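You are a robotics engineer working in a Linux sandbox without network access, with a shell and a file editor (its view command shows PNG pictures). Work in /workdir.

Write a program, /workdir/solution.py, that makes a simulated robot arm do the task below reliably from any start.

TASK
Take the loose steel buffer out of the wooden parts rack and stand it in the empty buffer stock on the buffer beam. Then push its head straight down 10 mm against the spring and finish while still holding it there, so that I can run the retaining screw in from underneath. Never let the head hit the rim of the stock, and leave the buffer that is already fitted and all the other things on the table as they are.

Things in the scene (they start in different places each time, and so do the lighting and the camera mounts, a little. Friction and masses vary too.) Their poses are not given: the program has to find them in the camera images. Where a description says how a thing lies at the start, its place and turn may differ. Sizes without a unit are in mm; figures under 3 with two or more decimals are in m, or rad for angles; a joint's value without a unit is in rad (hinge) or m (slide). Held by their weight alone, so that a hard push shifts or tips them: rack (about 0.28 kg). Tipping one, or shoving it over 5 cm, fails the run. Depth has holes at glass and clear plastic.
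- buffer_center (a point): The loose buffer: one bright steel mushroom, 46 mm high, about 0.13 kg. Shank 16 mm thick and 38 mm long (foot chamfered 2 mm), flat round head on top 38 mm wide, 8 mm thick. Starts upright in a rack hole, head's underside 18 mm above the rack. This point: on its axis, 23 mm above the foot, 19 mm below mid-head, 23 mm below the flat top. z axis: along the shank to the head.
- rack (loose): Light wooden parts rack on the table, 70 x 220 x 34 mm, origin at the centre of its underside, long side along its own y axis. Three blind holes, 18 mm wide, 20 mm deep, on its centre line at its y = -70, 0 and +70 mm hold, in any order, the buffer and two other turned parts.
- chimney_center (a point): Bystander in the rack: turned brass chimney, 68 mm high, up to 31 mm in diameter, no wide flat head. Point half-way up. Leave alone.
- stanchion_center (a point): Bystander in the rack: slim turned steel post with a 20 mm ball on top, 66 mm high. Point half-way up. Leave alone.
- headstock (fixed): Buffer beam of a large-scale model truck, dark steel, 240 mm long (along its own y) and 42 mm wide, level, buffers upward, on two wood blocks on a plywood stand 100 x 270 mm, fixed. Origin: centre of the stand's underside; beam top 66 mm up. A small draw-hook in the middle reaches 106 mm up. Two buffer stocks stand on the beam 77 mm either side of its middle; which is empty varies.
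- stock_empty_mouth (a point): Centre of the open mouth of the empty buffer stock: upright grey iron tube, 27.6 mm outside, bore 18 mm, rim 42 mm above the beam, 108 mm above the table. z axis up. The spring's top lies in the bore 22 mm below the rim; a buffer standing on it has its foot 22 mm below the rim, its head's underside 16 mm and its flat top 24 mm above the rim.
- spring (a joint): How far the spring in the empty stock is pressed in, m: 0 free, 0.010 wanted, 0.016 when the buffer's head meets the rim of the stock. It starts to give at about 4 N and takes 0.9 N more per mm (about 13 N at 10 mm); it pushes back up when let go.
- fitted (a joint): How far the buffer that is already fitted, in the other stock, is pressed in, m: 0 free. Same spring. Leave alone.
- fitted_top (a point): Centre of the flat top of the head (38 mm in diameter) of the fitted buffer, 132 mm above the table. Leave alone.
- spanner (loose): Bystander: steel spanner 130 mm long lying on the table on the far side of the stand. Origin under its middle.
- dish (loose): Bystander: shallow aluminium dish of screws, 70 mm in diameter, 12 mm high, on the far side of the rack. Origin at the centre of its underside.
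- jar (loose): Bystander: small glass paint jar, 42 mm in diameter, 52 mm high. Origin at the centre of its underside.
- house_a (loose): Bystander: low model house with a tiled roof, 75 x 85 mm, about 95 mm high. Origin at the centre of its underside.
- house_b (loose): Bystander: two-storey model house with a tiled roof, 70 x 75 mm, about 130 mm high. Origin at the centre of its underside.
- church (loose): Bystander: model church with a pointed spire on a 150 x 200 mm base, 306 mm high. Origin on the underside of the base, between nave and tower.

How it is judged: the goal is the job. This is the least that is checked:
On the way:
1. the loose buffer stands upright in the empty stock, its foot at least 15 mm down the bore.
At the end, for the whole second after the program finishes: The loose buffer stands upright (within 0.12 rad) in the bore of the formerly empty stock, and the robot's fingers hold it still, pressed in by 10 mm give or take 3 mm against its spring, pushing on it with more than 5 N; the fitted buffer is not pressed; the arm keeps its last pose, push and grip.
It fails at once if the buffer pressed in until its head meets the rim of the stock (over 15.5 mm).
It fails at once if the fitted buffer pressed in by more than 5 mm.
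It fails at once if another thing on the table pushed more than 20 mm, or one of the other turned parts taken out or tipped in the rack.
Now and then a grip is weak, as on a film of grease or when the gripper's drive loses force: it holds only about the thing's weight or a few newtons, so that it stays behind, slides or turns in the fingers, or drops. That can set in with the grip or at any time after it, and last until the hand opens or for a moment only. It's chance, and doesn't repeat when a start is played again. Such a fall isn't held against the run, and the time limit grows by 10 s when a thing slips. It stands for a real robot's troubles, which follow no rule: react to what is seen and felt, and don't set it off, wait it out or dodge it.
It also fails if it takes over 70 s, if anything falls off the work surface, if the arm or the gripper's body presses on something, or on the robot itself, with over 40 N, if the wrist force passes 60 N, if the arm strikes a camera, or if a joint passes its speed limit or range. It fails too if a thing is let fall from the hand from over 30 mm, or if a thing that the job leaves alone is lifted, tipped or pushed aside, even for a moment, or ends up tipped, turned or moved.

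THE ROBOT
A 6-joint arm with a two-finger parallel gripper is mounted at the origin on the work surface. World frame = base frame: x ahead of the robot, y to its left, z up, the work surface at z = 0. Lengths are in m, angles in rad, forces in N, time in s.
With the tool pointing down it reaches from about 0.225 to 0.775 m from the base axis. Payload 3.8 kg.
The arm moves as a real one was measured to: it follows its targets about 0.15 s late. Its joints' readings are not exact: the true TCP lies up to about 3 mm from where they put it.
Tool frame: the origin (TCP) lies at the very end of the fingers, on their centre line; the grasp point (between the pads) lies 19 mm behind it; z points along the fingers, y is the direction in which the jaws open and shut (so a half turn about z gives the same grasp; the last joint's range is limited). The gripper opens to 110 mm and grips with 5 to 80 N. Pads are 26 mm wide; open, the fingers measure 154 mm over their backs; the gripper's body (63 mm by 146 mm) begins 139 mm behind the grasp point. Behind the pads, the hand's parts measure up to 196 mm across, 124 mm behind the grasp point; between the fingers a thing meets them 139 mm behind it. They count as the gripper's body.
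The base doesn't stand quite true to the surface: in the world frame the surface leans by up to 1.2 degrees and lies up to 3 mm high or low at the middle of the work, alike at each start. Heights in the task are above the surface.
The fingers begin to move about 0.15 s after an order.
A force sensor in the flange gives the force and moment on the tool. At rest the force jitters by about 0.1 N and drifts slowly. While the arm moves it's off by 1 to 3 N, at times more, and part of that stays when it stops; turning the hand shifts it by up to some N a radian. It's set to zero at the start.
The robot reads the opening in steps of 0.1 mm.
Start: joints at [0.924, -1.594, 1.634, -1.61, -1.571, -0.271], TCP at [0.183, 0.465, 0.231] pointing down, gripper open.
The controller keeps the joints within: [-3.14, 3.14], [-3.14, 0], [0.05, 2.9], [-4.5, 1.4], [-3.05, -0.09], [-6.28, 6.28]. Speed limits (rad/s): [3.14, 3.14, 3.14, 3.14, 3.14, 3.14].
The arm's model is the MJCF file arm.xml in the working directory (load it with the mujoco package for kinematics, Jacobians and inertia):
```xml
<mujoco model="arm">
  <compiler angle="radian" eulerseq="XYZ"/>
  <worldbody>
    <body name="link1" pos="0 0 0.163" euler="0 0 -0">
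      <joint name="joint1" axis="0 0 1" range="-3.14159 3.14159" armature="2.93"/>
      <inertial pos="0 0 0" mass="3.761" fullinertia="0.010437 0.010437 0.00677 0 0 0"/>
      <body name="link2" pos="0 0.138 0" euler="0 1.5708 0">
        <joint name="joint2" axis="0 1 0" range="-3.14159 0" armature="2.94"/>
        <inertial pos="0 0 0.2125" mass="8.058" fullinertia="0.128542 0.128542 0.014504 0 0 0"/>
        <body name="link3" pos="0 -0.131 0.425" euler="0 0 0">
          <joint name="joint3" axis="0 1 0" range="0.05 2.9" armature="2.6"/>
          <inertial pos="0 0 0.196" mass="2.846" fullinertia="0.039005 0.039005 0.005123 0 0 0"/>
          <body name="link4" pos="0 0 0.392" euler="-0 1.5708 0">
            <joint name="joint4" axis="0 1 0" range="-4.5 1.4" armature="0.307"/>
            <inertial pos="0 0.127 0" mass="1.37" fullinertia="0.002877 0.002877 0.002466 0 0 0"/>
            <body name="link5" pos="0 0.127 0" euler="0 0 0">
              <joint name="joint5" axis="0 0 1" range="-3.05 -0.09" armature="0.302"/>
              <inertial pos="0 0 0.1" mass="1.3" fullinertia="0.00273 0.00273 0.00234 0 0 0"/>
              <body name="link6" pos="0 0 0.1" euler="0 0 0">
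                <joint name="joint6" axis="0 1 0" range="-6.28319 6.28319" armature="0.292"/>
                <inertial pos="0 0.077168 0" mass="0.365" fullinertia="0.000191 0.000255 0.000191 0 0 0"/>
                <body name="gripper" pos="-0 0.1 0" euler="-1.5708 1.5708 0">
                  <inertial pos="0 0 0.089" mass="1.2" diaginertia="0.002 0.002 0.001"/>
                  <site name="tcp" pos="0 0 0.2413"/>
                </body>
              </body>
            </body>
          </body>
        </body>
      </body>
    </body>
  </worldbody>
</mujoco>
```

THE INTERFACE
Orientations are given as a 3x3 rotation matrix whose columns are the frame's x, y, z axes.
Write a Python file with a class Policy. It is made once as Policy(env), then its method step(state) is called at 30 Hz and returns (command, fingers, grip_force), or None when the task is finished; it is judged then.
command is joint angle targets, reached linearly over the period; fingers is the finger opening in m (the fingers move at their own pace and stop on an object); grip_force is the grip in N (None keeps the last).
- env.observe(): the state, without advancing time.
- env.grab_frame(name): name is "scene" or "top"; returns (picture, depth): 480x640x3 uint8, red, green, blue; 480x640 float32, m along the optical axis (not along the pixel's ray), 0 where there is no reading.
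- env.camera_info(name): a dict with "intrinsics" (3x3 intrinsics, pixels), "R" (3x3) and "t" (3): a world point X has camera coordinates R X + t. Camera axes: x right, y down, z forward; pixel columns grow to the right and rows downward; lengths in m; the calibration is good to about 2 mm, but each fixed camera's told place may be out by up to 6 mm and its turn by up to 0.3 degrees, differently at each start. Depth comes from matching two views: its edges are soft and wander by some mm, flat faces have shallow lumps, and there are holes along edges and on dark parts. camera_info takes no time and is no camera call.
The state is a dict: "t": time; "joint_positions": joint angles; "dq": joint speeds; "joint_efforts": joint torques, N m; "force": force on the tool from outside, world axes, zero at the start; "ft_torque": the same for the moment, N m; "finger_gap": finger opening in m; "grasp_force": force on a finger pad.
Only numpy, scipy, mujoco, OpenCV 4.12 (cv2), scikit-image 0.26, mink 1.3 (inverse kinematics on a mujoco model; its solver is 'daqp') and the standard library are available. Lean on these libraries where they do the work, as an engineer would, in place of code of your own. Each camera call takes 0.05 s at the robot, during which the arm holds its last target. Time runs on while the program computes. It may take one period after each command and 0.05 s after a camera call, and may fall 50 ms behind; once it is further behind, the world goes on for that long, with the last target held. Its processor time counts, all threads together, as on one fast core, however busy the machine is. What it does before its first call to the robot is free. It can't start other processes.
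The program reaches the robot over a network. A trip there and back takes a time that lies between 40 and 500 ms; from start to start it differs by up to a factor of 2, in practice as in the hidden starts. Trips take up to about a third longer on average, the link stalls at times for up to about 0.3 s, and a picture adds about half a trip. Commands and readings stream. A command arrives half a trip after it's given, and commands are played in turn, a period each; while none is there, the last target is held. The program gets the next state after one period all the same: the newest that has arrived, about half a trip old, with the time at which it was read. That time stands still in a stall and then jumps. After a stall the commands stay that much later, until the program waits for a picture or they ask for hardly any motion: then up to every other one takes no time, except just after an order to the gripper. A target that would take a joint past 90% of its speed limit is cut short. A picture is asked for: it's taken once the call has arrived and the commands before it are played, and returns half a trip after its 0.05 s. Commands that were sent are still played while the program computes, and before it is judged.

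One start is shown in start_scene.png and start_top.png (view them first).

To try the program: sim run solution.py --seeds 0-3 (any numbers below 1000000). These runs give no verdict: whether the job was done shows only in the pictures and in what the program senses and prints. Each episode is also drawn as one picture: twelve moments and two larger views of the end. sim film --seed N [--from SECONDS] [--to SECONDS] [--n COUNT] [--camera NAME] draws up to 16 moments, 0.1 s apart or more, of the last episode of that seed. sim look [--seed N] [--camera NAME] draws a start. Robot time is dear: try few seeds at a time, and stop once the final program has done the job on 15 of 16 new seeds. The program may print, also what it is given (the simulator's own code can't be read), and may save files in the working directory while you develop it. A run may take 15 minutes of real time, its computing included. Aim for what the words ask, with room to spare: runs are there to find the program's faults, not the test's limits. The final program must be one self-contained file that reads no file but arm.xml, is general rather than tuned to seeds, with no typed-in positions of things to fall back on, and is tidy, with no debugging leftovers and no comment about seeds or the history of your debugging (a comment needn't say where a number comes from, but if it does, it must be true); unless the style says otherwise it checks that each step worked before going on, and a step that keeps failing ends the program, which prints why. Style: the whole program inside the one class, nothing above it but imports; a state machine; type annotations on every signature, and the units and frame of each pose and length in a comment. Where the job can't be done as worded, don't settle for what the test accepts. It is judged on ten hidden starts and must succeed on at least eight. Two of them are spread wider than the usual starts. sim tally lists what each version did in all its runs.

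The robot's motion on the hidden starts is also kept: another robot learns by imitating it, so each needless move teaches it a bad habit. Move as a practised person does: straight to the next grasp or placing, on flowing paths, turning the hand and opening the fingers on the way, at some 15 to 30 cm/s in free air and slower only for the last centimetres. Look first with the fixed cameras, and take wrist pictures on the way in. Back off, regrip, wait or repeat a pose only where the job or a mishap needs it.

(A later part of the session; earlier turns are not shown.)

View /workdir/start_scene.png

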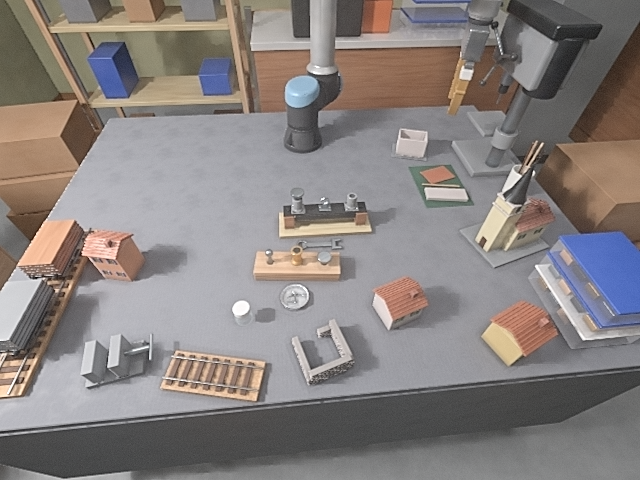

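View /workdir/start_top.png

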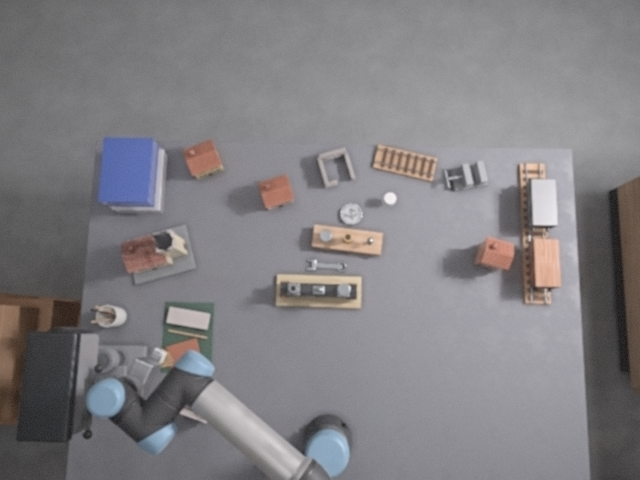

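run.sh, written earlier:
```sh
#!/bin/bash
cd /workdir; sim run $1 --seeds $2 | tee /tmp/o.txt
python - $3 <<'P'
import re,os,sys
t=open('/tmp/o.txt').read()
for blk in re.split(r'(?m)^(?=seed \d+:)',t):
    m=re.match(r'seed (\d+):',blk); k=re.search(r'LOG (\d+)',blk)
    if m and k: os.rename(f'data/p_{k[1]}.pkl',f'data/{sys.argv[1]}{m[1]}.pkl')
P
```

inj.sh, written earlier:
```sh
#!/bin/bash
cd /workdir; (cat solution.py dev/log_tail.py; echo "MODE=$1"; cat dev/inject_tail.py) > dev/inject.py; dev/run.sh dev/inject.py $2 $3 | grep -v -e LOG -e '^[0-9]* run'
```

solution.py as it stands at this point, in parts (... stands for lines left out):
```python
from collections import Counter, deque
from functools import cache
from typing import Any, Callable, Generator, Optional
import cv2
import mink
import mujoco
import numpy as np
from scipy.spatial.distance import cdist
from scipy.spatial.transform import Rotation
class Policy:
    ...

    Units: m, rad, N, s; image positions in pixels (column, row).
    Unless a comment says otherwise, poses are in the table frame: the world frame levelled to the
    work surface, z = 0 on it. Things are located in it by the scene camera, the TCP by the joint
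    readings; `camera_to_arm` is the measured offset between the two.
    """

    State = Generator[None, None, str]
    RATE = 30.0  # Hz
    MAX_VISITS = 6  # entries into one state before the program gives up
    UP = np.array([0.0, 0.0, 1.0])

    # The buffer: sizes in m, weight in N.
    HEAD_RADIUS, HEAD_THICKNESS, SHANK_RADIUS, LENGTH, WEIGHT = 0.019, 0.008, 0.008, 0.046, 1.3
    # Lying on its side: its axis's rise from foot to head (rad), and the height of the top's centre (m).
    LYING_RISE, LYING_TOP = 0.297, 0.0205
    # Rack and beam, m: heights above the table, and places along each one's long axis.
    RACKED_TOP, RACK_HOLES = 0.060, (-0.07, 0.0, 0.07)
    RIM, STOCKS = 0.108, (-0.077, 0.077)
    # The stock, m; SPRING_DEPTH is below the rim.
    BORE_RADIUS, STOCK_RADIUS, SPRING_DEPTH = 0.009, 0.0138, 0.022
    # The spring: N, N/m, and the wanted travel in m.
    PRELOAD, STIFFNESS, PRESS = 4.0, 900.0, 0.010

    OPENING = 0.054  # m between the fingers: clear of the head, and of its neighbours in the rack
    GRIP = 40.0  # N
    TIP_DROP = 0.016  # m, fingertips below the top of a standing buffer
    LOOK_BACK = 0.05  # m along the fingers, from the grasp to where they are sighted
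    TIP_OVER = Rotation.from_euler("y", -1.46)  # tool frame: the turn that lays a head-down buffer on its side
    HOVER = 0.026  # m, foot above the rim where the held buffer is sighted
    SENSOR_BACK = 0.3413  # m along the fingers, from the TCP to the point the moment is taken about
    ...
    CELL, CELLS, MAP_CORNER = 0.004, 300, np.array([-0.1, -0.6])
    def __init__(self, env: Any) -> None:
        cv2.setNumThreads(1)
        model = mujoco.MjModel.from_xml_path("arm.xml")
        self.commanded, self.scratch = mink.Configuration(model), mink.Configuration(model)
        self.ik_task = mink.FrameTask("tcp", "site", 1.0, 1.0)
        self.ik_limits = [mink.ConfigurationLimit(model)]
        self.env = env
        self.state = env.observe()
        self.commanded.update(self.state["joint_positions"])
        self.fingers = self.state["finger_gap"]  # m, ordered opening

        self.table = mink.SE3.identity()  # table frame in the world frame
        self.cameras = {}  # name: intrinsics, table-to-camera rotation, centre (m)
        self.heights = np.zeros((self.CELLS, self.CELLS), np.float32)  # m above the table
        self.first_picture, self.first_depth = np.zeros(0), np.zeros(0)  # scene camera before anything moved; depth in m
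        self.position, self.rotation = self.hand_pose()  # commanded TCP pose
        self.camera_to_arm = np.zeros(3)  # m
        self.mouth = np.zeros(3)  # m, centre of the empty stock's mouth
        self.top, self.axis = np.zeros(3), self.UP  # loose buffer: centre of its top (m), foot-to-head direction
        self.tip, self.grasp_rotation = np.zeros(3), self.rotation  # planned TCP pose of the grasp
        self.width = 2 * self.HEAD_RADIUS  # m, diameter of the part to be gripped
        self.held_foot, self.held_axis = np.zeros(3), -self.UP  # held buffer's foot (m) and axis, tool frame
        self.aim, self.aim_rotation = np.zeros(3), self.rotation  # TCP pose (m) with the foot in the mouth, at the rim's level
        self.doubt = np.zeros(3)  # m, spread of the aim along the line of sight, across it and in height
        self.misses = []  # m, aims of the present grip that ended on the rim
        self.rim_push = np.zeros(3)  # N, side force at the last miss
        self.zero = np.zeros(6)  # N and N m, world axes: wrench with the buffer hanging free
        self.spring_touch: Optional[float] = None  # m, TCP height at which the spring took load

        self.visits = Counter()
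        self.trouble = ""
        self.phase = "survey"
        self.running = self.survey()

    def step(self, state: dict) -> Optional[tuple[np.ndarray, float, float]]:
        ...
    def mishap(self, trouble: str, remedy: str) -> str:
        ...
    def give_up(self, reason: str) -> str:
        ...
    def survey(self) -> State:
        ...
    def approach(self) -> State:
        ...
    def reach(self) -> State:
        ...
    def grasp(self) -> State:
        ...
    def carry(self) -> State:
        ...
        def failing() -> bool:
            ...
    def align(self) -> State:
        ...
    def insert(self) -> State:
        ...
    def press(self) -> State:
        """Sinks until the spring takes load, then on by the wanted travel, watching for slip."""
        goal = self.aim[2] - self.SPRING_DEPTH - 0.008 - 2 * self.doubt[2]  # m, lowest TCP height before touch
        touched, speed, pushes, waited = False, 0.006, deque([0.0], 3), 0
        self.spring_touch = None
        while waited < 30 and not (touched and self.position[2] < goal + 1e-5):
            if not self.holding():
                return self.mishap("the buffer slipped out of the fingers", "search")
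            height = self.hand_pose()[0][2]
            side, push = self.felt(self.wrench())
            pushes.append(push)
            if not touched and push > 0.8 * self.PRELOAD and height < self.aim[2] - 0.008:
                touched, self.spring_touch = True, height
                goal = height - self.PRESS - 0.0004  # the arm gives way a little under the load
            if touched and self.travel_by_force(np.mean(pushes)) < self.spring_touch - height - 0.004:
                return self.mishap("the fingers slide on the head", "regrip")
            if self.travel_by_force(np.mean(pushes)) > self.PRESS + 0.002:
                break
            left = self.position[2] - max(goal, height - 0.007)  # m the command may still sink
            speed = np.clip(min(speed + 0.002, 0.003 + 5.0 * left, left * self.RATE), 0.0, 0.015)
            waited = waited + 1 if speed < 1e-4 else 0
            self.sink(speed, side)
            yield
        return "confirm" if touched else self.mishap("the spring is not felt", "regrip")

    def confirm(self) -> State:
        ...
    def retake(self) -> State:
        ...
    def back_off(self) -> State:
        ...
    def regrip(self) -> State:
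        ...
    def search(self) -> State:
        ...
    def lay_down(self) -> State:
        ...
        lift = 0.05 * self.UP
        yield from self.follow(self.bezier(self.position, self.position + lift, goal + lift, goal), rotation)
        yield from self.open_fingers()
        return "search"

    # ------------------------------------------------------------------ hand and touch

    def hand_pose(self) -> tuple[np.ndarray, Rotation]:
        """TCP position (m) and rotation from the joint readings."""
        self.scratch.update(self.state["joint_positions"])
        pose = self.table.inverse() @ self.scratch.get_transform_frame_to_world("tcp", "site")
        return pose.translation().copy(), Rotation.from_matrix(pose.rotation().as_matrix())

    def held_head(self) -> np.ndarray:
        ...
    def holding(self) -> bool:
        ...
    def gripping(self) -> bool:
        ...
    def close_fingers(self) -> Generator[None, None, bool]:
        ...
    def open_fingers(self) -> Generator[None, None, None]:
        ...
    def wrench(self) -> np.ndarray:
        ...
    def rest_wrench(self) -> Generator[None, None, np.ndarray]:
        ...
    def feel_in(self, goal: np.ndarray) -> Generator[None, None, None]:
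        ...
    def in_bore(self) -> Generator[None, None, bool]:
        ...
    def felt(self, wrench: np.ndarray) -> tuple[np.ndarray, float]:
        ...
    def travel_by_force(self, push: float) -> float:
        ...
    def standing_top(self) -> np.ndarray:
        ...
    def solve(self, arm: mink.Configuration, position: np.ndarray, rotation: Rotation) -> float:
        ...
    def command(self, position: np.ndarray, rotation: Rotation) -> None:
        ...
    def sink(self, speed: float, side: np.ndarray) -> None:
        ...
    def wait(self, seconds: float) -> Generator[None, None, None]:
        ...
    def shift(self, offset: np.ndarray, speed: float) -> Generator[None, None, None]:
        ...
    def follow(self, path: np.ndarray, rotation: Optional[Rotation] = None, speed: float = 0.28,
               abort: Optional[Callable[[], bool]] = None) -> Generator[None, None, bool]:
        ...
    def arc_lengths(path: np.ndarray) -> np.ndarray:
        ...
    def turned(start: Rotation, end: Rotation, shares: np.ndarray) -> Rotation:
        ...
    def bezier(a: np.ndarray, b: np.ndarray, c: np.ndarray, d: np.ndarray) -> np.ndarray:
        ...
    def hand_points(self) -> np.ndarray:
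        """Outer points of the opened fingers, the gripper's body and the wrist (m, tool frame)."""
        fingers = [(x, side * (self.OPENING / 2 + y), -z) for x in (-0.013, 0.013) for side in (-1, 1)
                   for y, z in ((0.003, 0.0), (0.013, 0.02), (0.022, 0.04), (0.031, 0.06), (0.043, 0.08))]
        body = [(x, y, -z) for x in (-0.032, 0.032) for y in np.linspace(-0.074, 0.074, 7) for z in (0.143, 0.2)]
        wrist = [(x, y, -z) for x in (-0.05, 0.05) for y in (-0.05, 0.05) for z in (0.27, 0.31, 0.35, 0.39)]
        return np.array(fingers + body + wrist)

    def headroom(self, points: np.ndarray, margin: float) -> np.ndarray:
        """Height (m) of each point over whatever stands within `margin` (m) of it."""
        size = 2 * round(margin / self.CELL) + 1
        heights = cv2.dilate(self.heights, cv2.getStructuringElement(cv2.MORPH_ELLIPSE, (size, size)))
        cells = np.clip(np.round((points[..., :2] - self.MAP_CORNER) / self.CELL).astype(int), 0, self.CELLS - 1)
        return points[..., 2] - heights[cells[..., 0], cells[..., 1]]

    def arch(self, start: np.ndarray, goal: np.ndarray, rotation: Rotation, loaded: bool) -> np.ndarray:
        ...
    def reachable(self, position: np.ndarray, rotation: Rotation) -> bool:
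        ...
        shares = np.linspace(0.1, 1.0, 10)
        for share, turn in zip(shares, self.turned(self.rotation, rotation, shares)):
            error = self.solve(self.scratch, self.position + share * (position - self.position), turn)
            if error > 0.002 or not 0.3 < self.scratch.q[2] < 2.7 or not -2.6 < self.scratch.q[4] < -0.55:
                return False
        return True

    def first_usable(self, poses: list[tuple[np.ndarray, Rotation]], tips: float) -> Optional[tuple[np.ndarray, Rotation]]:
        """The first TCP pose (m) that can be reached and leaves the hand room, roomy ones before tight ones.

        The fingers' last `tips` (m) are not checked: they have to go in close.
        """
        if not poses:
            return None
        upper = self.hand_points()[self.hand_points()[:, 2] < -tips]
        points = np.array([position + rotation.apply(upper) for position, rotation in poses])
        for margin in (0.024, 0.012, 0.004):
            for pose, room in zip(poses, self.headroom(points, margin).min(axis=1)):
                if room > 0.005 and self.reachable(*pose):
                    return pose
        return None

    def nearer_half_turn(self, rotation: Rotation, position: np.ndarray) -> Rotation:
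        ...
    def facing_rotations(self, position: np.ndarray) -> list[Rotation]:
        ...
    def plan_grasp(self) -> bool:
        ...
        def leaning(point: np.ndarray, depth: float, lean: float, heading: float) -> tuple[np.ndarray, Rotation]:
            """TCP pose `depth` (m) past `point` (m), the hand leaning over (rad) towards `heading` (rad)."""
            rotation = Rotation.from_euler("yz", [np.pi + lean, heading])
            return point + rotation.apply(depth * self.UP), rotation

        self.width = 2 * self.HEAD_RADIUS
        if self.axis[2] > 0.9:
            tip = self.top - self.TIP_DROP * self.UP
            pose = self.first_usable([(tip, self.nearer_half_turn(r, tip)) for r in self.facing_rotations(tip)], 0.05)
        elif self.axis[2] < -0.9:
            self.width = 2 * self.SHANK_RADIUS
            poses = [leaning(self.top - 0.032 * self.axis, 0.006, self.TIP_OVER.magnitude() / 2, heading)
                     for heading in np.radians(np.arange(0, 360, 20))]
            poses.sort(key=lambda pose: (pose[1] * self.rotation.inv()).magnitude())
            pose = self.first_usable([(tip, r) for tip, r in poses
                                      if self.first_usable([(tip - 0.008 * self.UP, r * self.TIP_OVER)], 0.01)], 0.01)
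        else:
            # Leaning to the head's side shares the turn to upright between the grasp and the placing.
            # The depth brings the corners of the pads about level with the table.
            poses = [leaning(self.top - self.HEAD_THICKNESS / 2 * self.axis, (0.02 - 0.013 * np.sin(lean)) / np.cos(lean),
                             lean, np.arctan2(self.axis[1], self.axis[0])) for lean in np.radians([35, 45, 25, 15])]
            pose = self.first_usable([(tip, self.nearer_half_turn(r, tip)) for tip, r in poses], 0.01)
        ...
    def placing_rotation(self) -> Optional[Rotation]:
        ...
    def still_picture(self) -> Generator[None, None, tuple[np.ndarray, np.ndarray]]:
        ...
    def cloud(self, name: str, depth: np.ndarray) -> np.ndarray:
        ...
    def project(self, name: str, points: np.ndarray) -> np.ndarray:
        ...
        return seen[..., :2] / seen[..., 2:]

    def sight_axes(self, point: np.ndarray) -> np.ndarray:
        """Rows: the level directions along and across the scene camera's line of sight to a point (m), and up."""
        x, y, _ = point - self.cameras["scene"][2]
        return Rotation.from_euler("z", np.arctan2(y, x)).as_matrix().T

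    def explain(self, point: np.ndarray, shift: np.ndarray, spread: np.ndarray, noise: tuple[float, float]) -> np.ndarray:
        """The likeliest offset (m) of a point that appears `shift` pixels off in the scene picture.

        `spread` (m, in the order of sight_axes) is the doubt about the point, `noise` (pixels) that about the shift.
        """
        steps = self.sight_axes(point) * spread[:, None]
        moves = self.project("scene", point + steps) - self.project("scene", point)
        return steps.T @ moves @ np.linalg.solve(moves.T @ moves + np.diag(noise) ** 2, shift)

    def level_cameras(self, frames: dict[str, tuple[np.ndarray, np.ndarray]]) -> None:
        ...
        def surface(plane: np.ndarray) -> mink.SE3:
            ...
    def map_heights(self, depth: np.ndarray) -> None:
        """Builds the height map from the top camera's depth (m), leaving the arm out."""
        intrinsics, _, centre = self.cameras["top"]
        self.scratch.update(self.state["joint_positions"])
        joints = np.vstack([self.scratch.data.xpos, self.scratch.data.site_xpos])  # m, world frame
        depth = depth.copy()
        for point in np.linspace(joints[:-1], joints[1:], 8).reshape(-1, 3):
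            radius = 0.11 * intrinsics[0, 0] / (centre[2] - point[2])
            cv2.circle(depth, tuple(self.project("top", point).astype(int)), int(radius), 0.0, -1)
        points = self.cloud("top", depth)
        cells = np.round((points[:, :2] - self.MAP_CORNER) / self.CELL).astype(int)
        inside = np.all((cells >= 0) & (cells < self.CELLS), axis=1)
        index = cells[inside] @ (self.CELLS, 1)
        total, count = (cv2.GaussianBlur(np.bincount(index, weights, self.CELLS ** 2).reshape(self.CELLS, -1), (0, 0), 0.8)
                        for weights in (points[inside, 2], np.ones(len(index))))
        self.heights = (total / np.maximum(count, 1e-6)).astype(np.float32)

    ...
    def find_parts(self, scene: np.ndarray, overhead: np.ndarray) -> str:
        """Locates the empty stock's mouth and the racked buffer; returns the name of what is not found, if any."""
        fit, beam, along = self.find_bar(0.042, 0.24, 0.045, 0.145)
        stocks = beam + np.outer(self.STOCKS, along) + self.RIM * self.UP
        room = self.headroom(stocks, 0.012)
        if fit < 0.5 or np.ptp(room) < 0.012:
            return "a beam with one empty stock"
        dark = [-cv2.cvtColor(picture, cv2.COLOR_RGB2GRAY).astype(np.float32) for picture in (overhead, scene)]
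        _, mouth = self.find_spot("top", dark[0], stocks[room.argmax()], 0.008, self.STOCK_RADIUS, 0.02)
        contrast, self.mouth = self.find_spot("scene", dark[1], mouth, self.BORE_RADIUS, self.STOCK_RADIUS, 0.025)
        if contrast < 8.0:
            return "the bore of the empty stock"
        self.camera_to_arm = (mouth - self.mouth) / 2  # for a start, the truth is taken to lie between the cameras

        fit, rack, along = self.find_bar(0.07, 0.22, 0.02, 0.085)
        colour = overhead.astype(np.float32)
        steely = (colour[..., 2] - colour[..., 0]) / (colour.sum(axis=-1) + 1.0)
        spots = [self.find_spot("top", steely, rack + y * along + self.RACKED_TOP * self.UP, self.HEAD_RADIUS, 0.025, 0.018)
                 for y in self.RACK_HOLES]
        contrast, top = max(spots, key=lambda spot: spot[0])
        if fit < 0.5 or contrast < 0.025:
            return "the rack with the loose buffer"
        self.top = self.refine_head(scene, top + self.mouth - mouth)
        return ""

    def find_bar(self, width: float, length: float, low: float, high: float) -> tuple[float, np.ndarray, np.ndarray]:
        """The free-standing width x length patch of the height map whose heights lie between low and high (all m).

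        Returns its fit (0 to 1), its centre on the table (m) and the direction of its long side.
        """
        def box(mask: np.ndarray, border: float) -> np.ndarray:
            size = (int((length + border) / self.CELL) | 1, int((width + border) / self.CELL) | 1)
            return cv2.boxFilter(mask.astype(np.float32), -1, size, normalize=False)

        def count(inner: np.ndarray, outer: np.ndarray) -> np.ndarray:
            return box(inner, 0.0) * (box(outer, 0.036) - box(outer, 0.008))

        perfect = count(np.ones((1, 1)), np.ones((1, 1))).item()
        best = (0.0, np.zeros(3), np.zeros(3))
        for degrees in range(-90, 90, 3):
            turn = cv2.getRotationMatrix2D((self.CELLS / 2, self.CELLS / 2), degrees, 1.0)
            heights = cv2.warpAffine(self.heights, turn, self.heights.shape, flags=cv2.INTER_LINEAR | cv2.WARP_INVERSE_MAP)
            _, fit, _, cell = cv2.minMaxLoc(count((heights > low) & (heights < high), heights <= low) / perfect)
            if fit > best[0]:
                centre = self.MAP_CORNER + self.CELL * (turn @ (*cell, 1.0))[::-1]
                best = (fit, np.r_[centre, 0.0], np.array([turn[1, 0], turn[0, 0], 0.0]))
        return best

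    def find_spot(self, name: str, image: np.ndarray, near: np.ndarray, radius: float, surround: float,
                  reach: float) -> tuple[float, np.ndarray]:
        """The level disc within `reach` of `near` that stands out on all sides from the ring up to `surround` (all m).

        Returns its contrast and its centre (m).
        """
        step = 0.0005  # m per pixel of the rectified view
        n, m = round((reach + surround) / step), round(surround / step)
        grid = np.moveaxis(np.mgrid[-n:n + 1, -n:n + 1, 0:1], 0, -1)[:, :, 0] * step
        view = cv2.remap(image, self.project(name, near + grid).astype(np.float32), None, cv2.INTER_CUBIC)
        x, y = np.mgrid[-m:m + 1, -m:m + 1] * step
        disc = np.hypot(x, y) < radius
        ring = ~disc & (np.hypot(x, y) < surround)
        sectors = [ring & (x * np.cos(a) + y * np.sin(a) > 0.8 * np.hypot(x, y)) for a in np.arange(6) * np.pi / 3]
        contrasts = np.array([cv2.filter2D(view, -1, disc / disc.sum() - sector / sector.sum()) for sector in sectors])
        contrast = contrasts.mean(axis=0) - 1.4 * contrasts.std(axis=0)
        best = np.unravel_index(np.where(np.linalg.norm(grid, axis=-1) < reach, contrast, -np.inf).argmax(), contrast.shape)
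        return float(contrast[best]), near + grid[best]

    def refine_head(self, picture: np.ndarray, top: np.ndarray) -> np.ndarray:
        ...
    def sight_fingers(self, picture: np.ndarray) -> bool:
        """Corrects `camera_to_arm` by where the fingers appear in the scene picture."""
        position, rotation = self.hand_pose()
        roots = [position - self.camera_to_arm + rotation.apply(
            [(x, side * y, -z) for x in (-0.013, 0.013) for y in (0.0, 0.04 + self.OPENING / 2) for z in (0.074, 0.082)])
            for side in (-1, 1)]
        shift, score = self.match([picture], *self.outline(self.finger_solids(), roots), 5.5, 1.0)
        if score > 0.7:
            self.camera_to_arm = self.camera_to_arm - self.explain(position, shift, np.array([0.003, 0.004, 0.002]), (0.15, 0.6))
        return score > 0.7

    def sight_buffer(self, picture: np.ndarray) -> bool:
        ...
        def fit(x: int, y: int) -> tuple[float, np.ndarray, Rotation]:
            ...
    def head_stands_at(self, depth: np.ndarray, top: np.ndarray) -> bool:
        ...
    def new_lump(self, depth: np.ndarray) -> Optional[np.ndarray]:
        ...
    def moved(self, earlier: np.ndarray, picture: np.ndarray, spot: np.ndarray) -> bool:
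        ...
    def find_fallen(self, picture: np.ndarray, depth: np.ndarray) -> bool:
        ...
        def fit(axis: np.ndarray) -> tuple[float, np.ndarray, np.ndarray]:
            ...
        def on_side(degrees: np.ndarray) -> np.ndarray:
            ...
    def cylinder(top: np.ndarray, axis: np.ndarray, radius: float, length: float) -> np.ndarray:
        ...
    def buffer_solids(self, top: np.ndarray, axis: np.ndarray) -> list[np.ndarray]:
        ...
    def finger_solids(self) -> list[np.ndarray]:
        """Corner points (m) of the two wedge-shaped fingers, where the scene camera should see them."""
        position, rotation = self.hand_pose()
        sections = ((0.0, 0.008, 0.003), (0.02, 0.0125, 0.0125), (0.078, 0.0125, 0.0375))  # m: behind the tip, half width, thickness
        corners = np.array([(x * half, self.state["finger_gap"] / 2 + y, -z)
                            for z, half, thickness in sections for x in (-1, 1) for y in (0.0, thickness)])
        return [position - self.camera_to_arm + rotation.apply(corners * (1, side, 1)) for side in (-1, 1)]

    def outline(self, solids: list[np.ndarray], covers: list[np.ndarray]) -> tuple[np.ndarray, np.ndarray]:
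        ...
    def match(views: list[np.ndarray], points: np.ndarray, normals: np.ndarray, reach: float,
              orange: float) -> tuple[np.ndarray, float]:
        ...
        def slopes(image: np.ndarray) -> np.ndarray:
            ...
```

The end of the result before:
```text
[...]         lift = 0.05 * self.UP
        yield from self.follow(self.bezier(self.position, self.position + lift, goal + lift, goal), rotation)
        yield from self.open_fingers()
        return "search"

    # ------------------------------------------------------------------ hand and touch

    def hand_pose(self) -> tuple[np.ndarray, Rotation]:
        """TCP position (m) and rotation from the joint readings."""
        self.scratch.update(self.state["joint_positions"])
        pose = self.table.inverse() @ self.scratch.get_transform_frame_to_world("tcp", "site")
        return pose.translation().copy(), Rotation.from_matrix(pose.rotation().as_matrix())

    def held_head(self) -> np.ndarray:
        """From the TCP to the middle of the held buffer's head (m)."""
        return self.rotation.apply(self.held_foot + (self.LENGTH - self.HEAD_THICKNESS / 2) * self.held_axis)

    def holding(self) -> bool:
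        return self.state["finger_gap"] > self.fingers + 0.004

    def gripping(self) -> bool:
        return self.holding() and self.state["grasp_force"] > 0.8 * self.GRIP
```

```bash
cd /workdir; python - <<'E'
import re
s=open('solution.py').read()
def rep(a,b):
    global s
    assert s.count(a)==1,(s.count(a),a); s=s.replace(a,b)
rep('''            if touched and self.travel_by_force(np.mean(pushes)) < self.spring_touch - height - 0.004:
                return self.mishap("the fingers slide on the head", "regrip")
            if self.travel_by_force(np.mean(pushes)) > self.PRESS + 0.002:
                break
            left = self.position[2] - max(goal, height - 0.007)  # m the command may still sink
''','''            travel = self.travel_by_force(np.mean(pushes))
            if touched and travel < self.spring_touch - height - 0.004:
                return self.mishap("the fingers slide on the head", "regrip")
            # However late the readings come, the command never runs far enough ahead for the head to meet the rim.
            lead = min(0.007, self.PRESS + 0.003 - travel)  # m
            left = self.position[2] - max(goal, height - lead)  # m the command may still sink
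''')
rep("        self.first_picture, self.first_depth = np.zeros(0), np.zeros(0)  # scene camera before anything moved; depth in m\n","        self.first_picture, self.first_depth = np.zeros(0), np.zeros(0)  # scene camera at the start; depth in m\n")
rep("# TCP pose (m) with the foot in the mouth, at the rim's level","# TCP pose (m) with the foot at the mouth's centre")
rep("        self.position, self.rotation = self.hand_pose()  # commanded TCP pose\n","        self.position, self.rotation = self.hand_pose()  # commanded TCP pose (m)\n")
rep("# planned TCP pose of the grasp","# TCP pose (m) of the grasp, less camera_to_arm")
# rack search without the beam; the buffer's own place is cleared from the map
rep("fit, beam, along = self.find_bar(0.042,","fit, beam, along = self.find_bar(self.heights, 0.042,")
rep("        fit, rack, along = self.find_bar(0.07,","""        rest = cv2.line(self.heights.copy(), *(self.cell(stock)[::-1].tolist() for stock in stocks), 0.0, 18)
        fit, rack, along = self.find_bar(rest, 0.07,""")
rep('''    def find_bar(self, width: float, length: float, low: float, high: float) -> tuple[float, np.ndarray, np.ndarray]:
        """The free-standing width x length patch of the height map whose''','''    def find_bar(self, heights: np.ndarray, width: float, length: float, low: float,
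                 high: float) -> tuple[float, np.ndarray, np.ndarray]:
        """The free-standing width x length patch of a height map whose''')
rep('''            heights = cv2.warpAffine(self.heights, turn, self.heights.shape, flags=cv2.INTER_LINEAR | cv2.WARP_INVERSE_MAP)
            _, fit, _, cell = cv2.minMaxLoc(count((heights > low) & (heights < high), heights <= low) / perfect)''','''            turned = cv2.warpAffine(heights, turn, heights.shape, flags=cv2.INTER_LINEAR | cv2.WARP_INVERSE_MAP)
            _, fit, _, cell = cv2.minMaxLoc(count((turned > low) & (turned < high), turned <= low) / perfect)''')
rep('''        self.top = self.refine_head(scene, top + self.mouth - mouth)
''','''        self.top = self.refine_head(scene, top + self.mouth - mouth)
        cv2.circle(self.heights, self.cell(top)[::-1].tolist(), 6, self.RACK_TOP, -1)  # the buffer is no obstacle
''')
rep("RACKED_TOP, RACK_HOLES = 0.060,","RACK_TOP, RACKED_TOP, RACK_HOLES = 0.034, 0.060,")
rep('''    def headroom(''','''    def cell(self, points: np.ndarray) -> np.ndarray:
        """Row and column in the height map of points (m)."""
        return np.round((points[..., :2] - self.MAP_CORNER) / self.CELL).astype(int)

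    def headroom(''')
rep("np.clip(np.round((points[..., :2] - self.MAP_CORNER) / self.CELL).astype(int), 0,","np.clip(self.cell(points), 0,")
rep("cells = np.round((points[:, :2] - self.MAP_CORNER) / self.CELL).astype(int)","cells = self.cell(points)")
rep('''        if score > 0.7:
            self.camera_to_arm = self.camera_to_arm - self.explain(position, shift, np.array([0.003, 0.004, 0.002]), (0.15, 0.6))
        return score > 0.7
''','''        if score < 0.6:
            return False
        self.camera_to_arm -= self.explain(position, shift, np.array([0.003, 0.004, 0.002]), (0.15, 0.6))
        return True
''')
rep('''    def first_usable(self, poses: list[tuple[np.ndarray, Rotation]], tips: float) -> Optional[tuple[np.ndarray, Rotation]]:''','''    def first_usable(self, poses: list[Pose], tips: float) -> Optional[Pose]:''')
rep("    State = Generator[None, None, str]\n","    State = Generator[None, None, str]\n    Pose = tuple[np.ndarray, Rotation]  # position (m) and rotation\n")
rep("def hand_pose(self) -> tuple[np.ndarray, Rotation]:","def hand_pose(self) -> Pose:")
rep('''    def explain(self, point: np.ndarray, shift: np.ndarray, spread: np.ndarray, noise: tuple[float, float]) -> np.ndarray:''','''    def explain(self, point: np.ndarray, shift: np.ndarray, spread: np.ndarray,
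                noise: tuple[float, float]) -> np.ndarray:''')
rep('''            poses = [leaning(self.top - self.HEAD_THICKNESS / 2 * self.axis, (0.02 - 0.013 * np.sin(lean)) / np.cos(lean),
                             lean, np.arctan2(self.axis[1], self.axis[0])) for lean in np.radians([35, 45, 25, 15])]
''','''            middle, heading = self.top - self.HEAD_THICKNESS / 2 * self.axis, np.arctan2(self.axis[1], self.axis[0])
            poses = [leaning(middle, (0.02 - 0.013 * np.sin(lean)) / np.cos(lean), lean, heading)
                     for lean in np.radians([35, 45, 25, 15])]
''')
rep('''        total, count = (cv2.GaussianBlur(np.bincount(index, weights, self.CELLS ** 2).reshape(self.CELLS, -1), (0, 0), 0.8)
                        for weights in (points[inside, 2], np.ones(len(index))))
''','''        sums = [np.bincount(index, weights, self.CELLS ** 2) for weights in (points[inside, 2], np.ones(len(index)))]
        total, count = (cv2.GaussianBlur(cell_sums.reshape(self.CELLS, -1), (0, 0), 0.8) for cell_sums in sums)
''')
rep('''        spots = [self.find_spot("top", steely, rack + y * along + self.RACKED_TOP * self.UP, self.HEAD_RADIUS, 0.025, 0.018)
                 for y in self.RACK_HOLES]
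''','''        holes = rack + np.outer(self.RACK_HOLES, along) + self.RACKED_TOP * self.UP
        spots = [self.find_spot("top", steely, hole, self.HEAD_RADIUS, 0.025, 0.018) for hole in holes]
''')
rep('''        best = np.unravel_index(np.where(np.linalg.norm(grid, axis=-1) < reach, contrast, -np.inf).argmax(), contrast.shape)
''','''        contrast[np.linalg.norm(grid, axis=-1) > reach] = -np.inf
        best = np.unravel_index(contrast.argmax(), contrast.shape)
''')
rep('''        sections = ((0.0, 0.008, 0.003), (0.02, 0.0125, 0.0125), (0.078, 0.0125, 0.0375))  # m: behind the tip, half width, thickness
''','''        # Cross-sections, m: distance behind the tip, half width, thickness.
        sections = ((0.0, 0.008, 0.003), (0.02, 0.0125, 0.0125), (0.078, 0.0125, 0.0375))
''')
open('solution.py','w').write(s)
E
awk 'length>120{print FNR": "$0}' solution.py; cat solution.py dev/log_tail.py > dev/logged.py; dev/run.sh dev/logged.py 30-37 u | grep -v -e LOG -e drawn;  dev/inj.sh "('fade',)" 28 f; dev/inj.sh "('weak',25)" 29 w
```

```text
758:             [(x, side * y, -z) for x in (-0.013, 0.013) for y in (0.0, 0.04 + self.OPENING / 2) for z in (0.074, 0.082)])
818:         around = cv2.getRectSubPix(cv2.GaussianBlur(change, (0, 0), 1.0), (24, 24), self.project("scene", spot).tolist())
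845:             return Rotation.from_euler("z", degrees, True).apply([np.cos(self.LYING_RISE), 0.0, np.sin(self.LYING_RISE)])
883:         """Pixels and outward normals along the silhouette of convex solids (m), clear of one another and of `covers`."""
893:                 if all(cv2.pointPolygonTest(other, point.tolist(), True) < -0.7 for other in hulls if other is not hull):
seed 30: ran (15.32 s, 0.29 s of it while the program computed)
  peaks (forces smoothed over 0.04 s; joint_speed as a share of its limit): {'wrist_N': 11.11, 'joint_speed': 0.35}
  printed:
      fingers [-0.33 -1.67] 1.56 head 0.96 buffer [-0.33  0.33] 0.67 tilt 0.0
    Holding the buffer with 11.8 N: pressed in 9.1 mm by distance, 8.7 mm by force.
      end-aim [ -0.62   0.84 -32.72] touch -22.3 side [-1.35 -0.39 -0.  ] t 13.4
seed 31: ran (19.87 s, 0.58 s of it while the program computed)
  peaks (forces smoothed over 0.04 s; joint_speed as a share of its limit): {'wrist_N': 25.7, 'joint_speed': 0.36}
  printed:
      fingers [-0.17 -0.67] 1.24 head 0.75 buffer [0.67 2.33] 0.77 tilt 0.0
    12.2 s: the foot stands on the rim; next: back_off
      fingers [-0.17 -0.67] 1.24 head 0.75 buffer [0.83 1.83] 0.8 tilt 0.0
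    Holding the buffer with 11.9 N: pressed in 9.4 mm by distance, 8.8 mm by force.
      end-aim [ -0.16   0.35 -32.61] touch -22.2 side [-0.84  1.58 -0.  ] t 17.9
seed 32: ran (13.95 s, 0.57 s of it while the program computed)
  peaks (forces smoothed over 0.04 s; joint_speed as a share of its limit): {'wrist_N': 12.0, 'joint_speed': 0.23}
  printed:
      fingers [ 1.17 -1.67] 1.48 head 0.50 buffer [-0.67  0.17] 0.86 tilt 0.0
    Holding the buffer with 12.9 N: pressed in 9.3 mm by distance, 9.8 mm by force.
      end-aim [ -0.79   0.41 -31.58] touch -21.2 side [-1.63  1.58 -0.  ] t 12.2
seed 33: ran (13.84 s, 0.53 s of it while the program computed)
  peaks (forces smoothed over 0.04 s; joint_speed as a share of its limit): {'wrist_N': 11.19, 'joint_speed': 0.36}
  printed:
      fingers [-0.17 -1.67] 1.19 head 0.61 buffer [ 0.17 -0.5 ] 0.83 tilt 0.0
    Holding the buffer with 12.0 N: pressed in 9.4 mm by distance, 8.9 mm by force.
      end-aim [ -0.37   0.04 -31.88] touch -21.5 side [-0.91  0.36 -0.  ] t 12.0
seed 34: ran (15.5 s, 0.52 s of it while the program computed)
  peaks (forces smoothed over 0.04 s; joint_speed as a share of its limit): {'wrist_N': 11.61, 'joint_speed': 0.33}
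  printed:
      fingers [-0.67 -0.67] 1.35 head 0.88 buffer [-0.83  0.17] 0.74 tilt 0.0
    Holding the buffer with 12.7 N: pressed in 9.4 mm by distance, 9.7 mm by force.
      end-aim [ -0.59   0.29 -32.71] touch -22.3 side [-1.29 -0.34 -0.  ] t 13.7
seed 35: ran (13.77 s, 0.58 s of it while the program computed)
  peaks (forces smoothed over 0.04 s; joint_speed as a share of its limit): {'wrist_N': 11.34, 'joint_speed': 0.32}
  printed:
      fingers [-0.67 -0.67] 1.39 head 0.67 buffer [ 0.   -0.33] 0.82 tilt 0.0
    Holding the buffer with 12.4 N: pressed in 9.4 mm by distance, 9.3 mm by force.
      end-aim [ -0.12   0.39 -31.91] touch -21.5 side [-0.85  1.16 -0.  ] t 12.0
seed 36: ran (16.17 s, 0.5 s of it while the program computed)
  peaks (forces smoothed over 0.04 s; joint_speed as a share of its limit): {'wrist_N': 10.77, 'joint_speed': 0.3}
  printed:
      fingers [ 1.33 -1.5 ] 1.62 head 0.90 buffer [-1.67 -0.83] 0.48 tilt 0.0
    Holding the buffer with 12.6 N: pressed in 9.3 mm by distance, 9.6 mm by force.
      end-aim [ -2.05   1.26 -33.74] touch -23.3 side [-1.13 -0.82 -0.  ] t 14.4
seed 37: ran (14.37 s, 0.48 s of it while the program computed)
  peaks (forces smoothed over 0.04 s; joint_speed as a share of its limit): {'wrist_N': 11.41, 'joint_speed': 0.32}
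  printed:
      fingers [ 1.17 -0.17] 1.11 head 0.68 buffer [ 0.   -0.67] 0.75 tilt 0.0
    Holding the buffer with 12.6 N: pressed in 9.6 mm by distance, 9.6 mm by force.
      end-aim [  0.08   0.53 -31.53] touch -21.1 side [-0.66  0.81 -0.  ] t 12.5
8 run
seed 28: ran (16.18 s, 0.36 s of it while the program computed)
  peaks (forces smoothed over 0.04 s; joint_speed as a share of its limit): {'wrist_N': 10.93, 'joint_speed': 0.34}
  printed:
    5.5 s: the grip faded; next: retake
      fingers [ 0.67 -3.33] 1.18 head 0.71 buffer [ 1.33 -0.33] 0.53 tilt 0.0
    Holding the buffer with 12.5 N: pressed in 9.3 mm by distance, 9.5 mm by force.
      end-aim [ -0.29   0.54 -32.92] touch -22.5 side [-1.31 -1.17 -0.  ] t 14.3
seed 28 drawn, picture: /workdir/pics/film_53_28.png
seed 29: ran (19.53 s, 0.38 s of it while the program computed)
  peaks (forces smoothed over 0.04 s; joint_speed as a share of its limit): {'wrist_N': 11.45, 'joint_speed': 0.29}
  printed:
      fingers [0.17 0.17] 1.59 head 0.74 buffer [-0.33  0.33] 0.72 tilt 0.0
    13.2 s: the grip is not sound under the load; next: regrip
    Holding the buffer with 13.5 N: pressed in 9.6 mm by distance, 10.5 mm by force.
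      end-aim [ -0.56   0.13 -32.96] touch -22.6 side [-0.92  0.33 -0.  ] t 17.7
seed 29 drawn, picture: /workdir/pics/film_54_29.png
```

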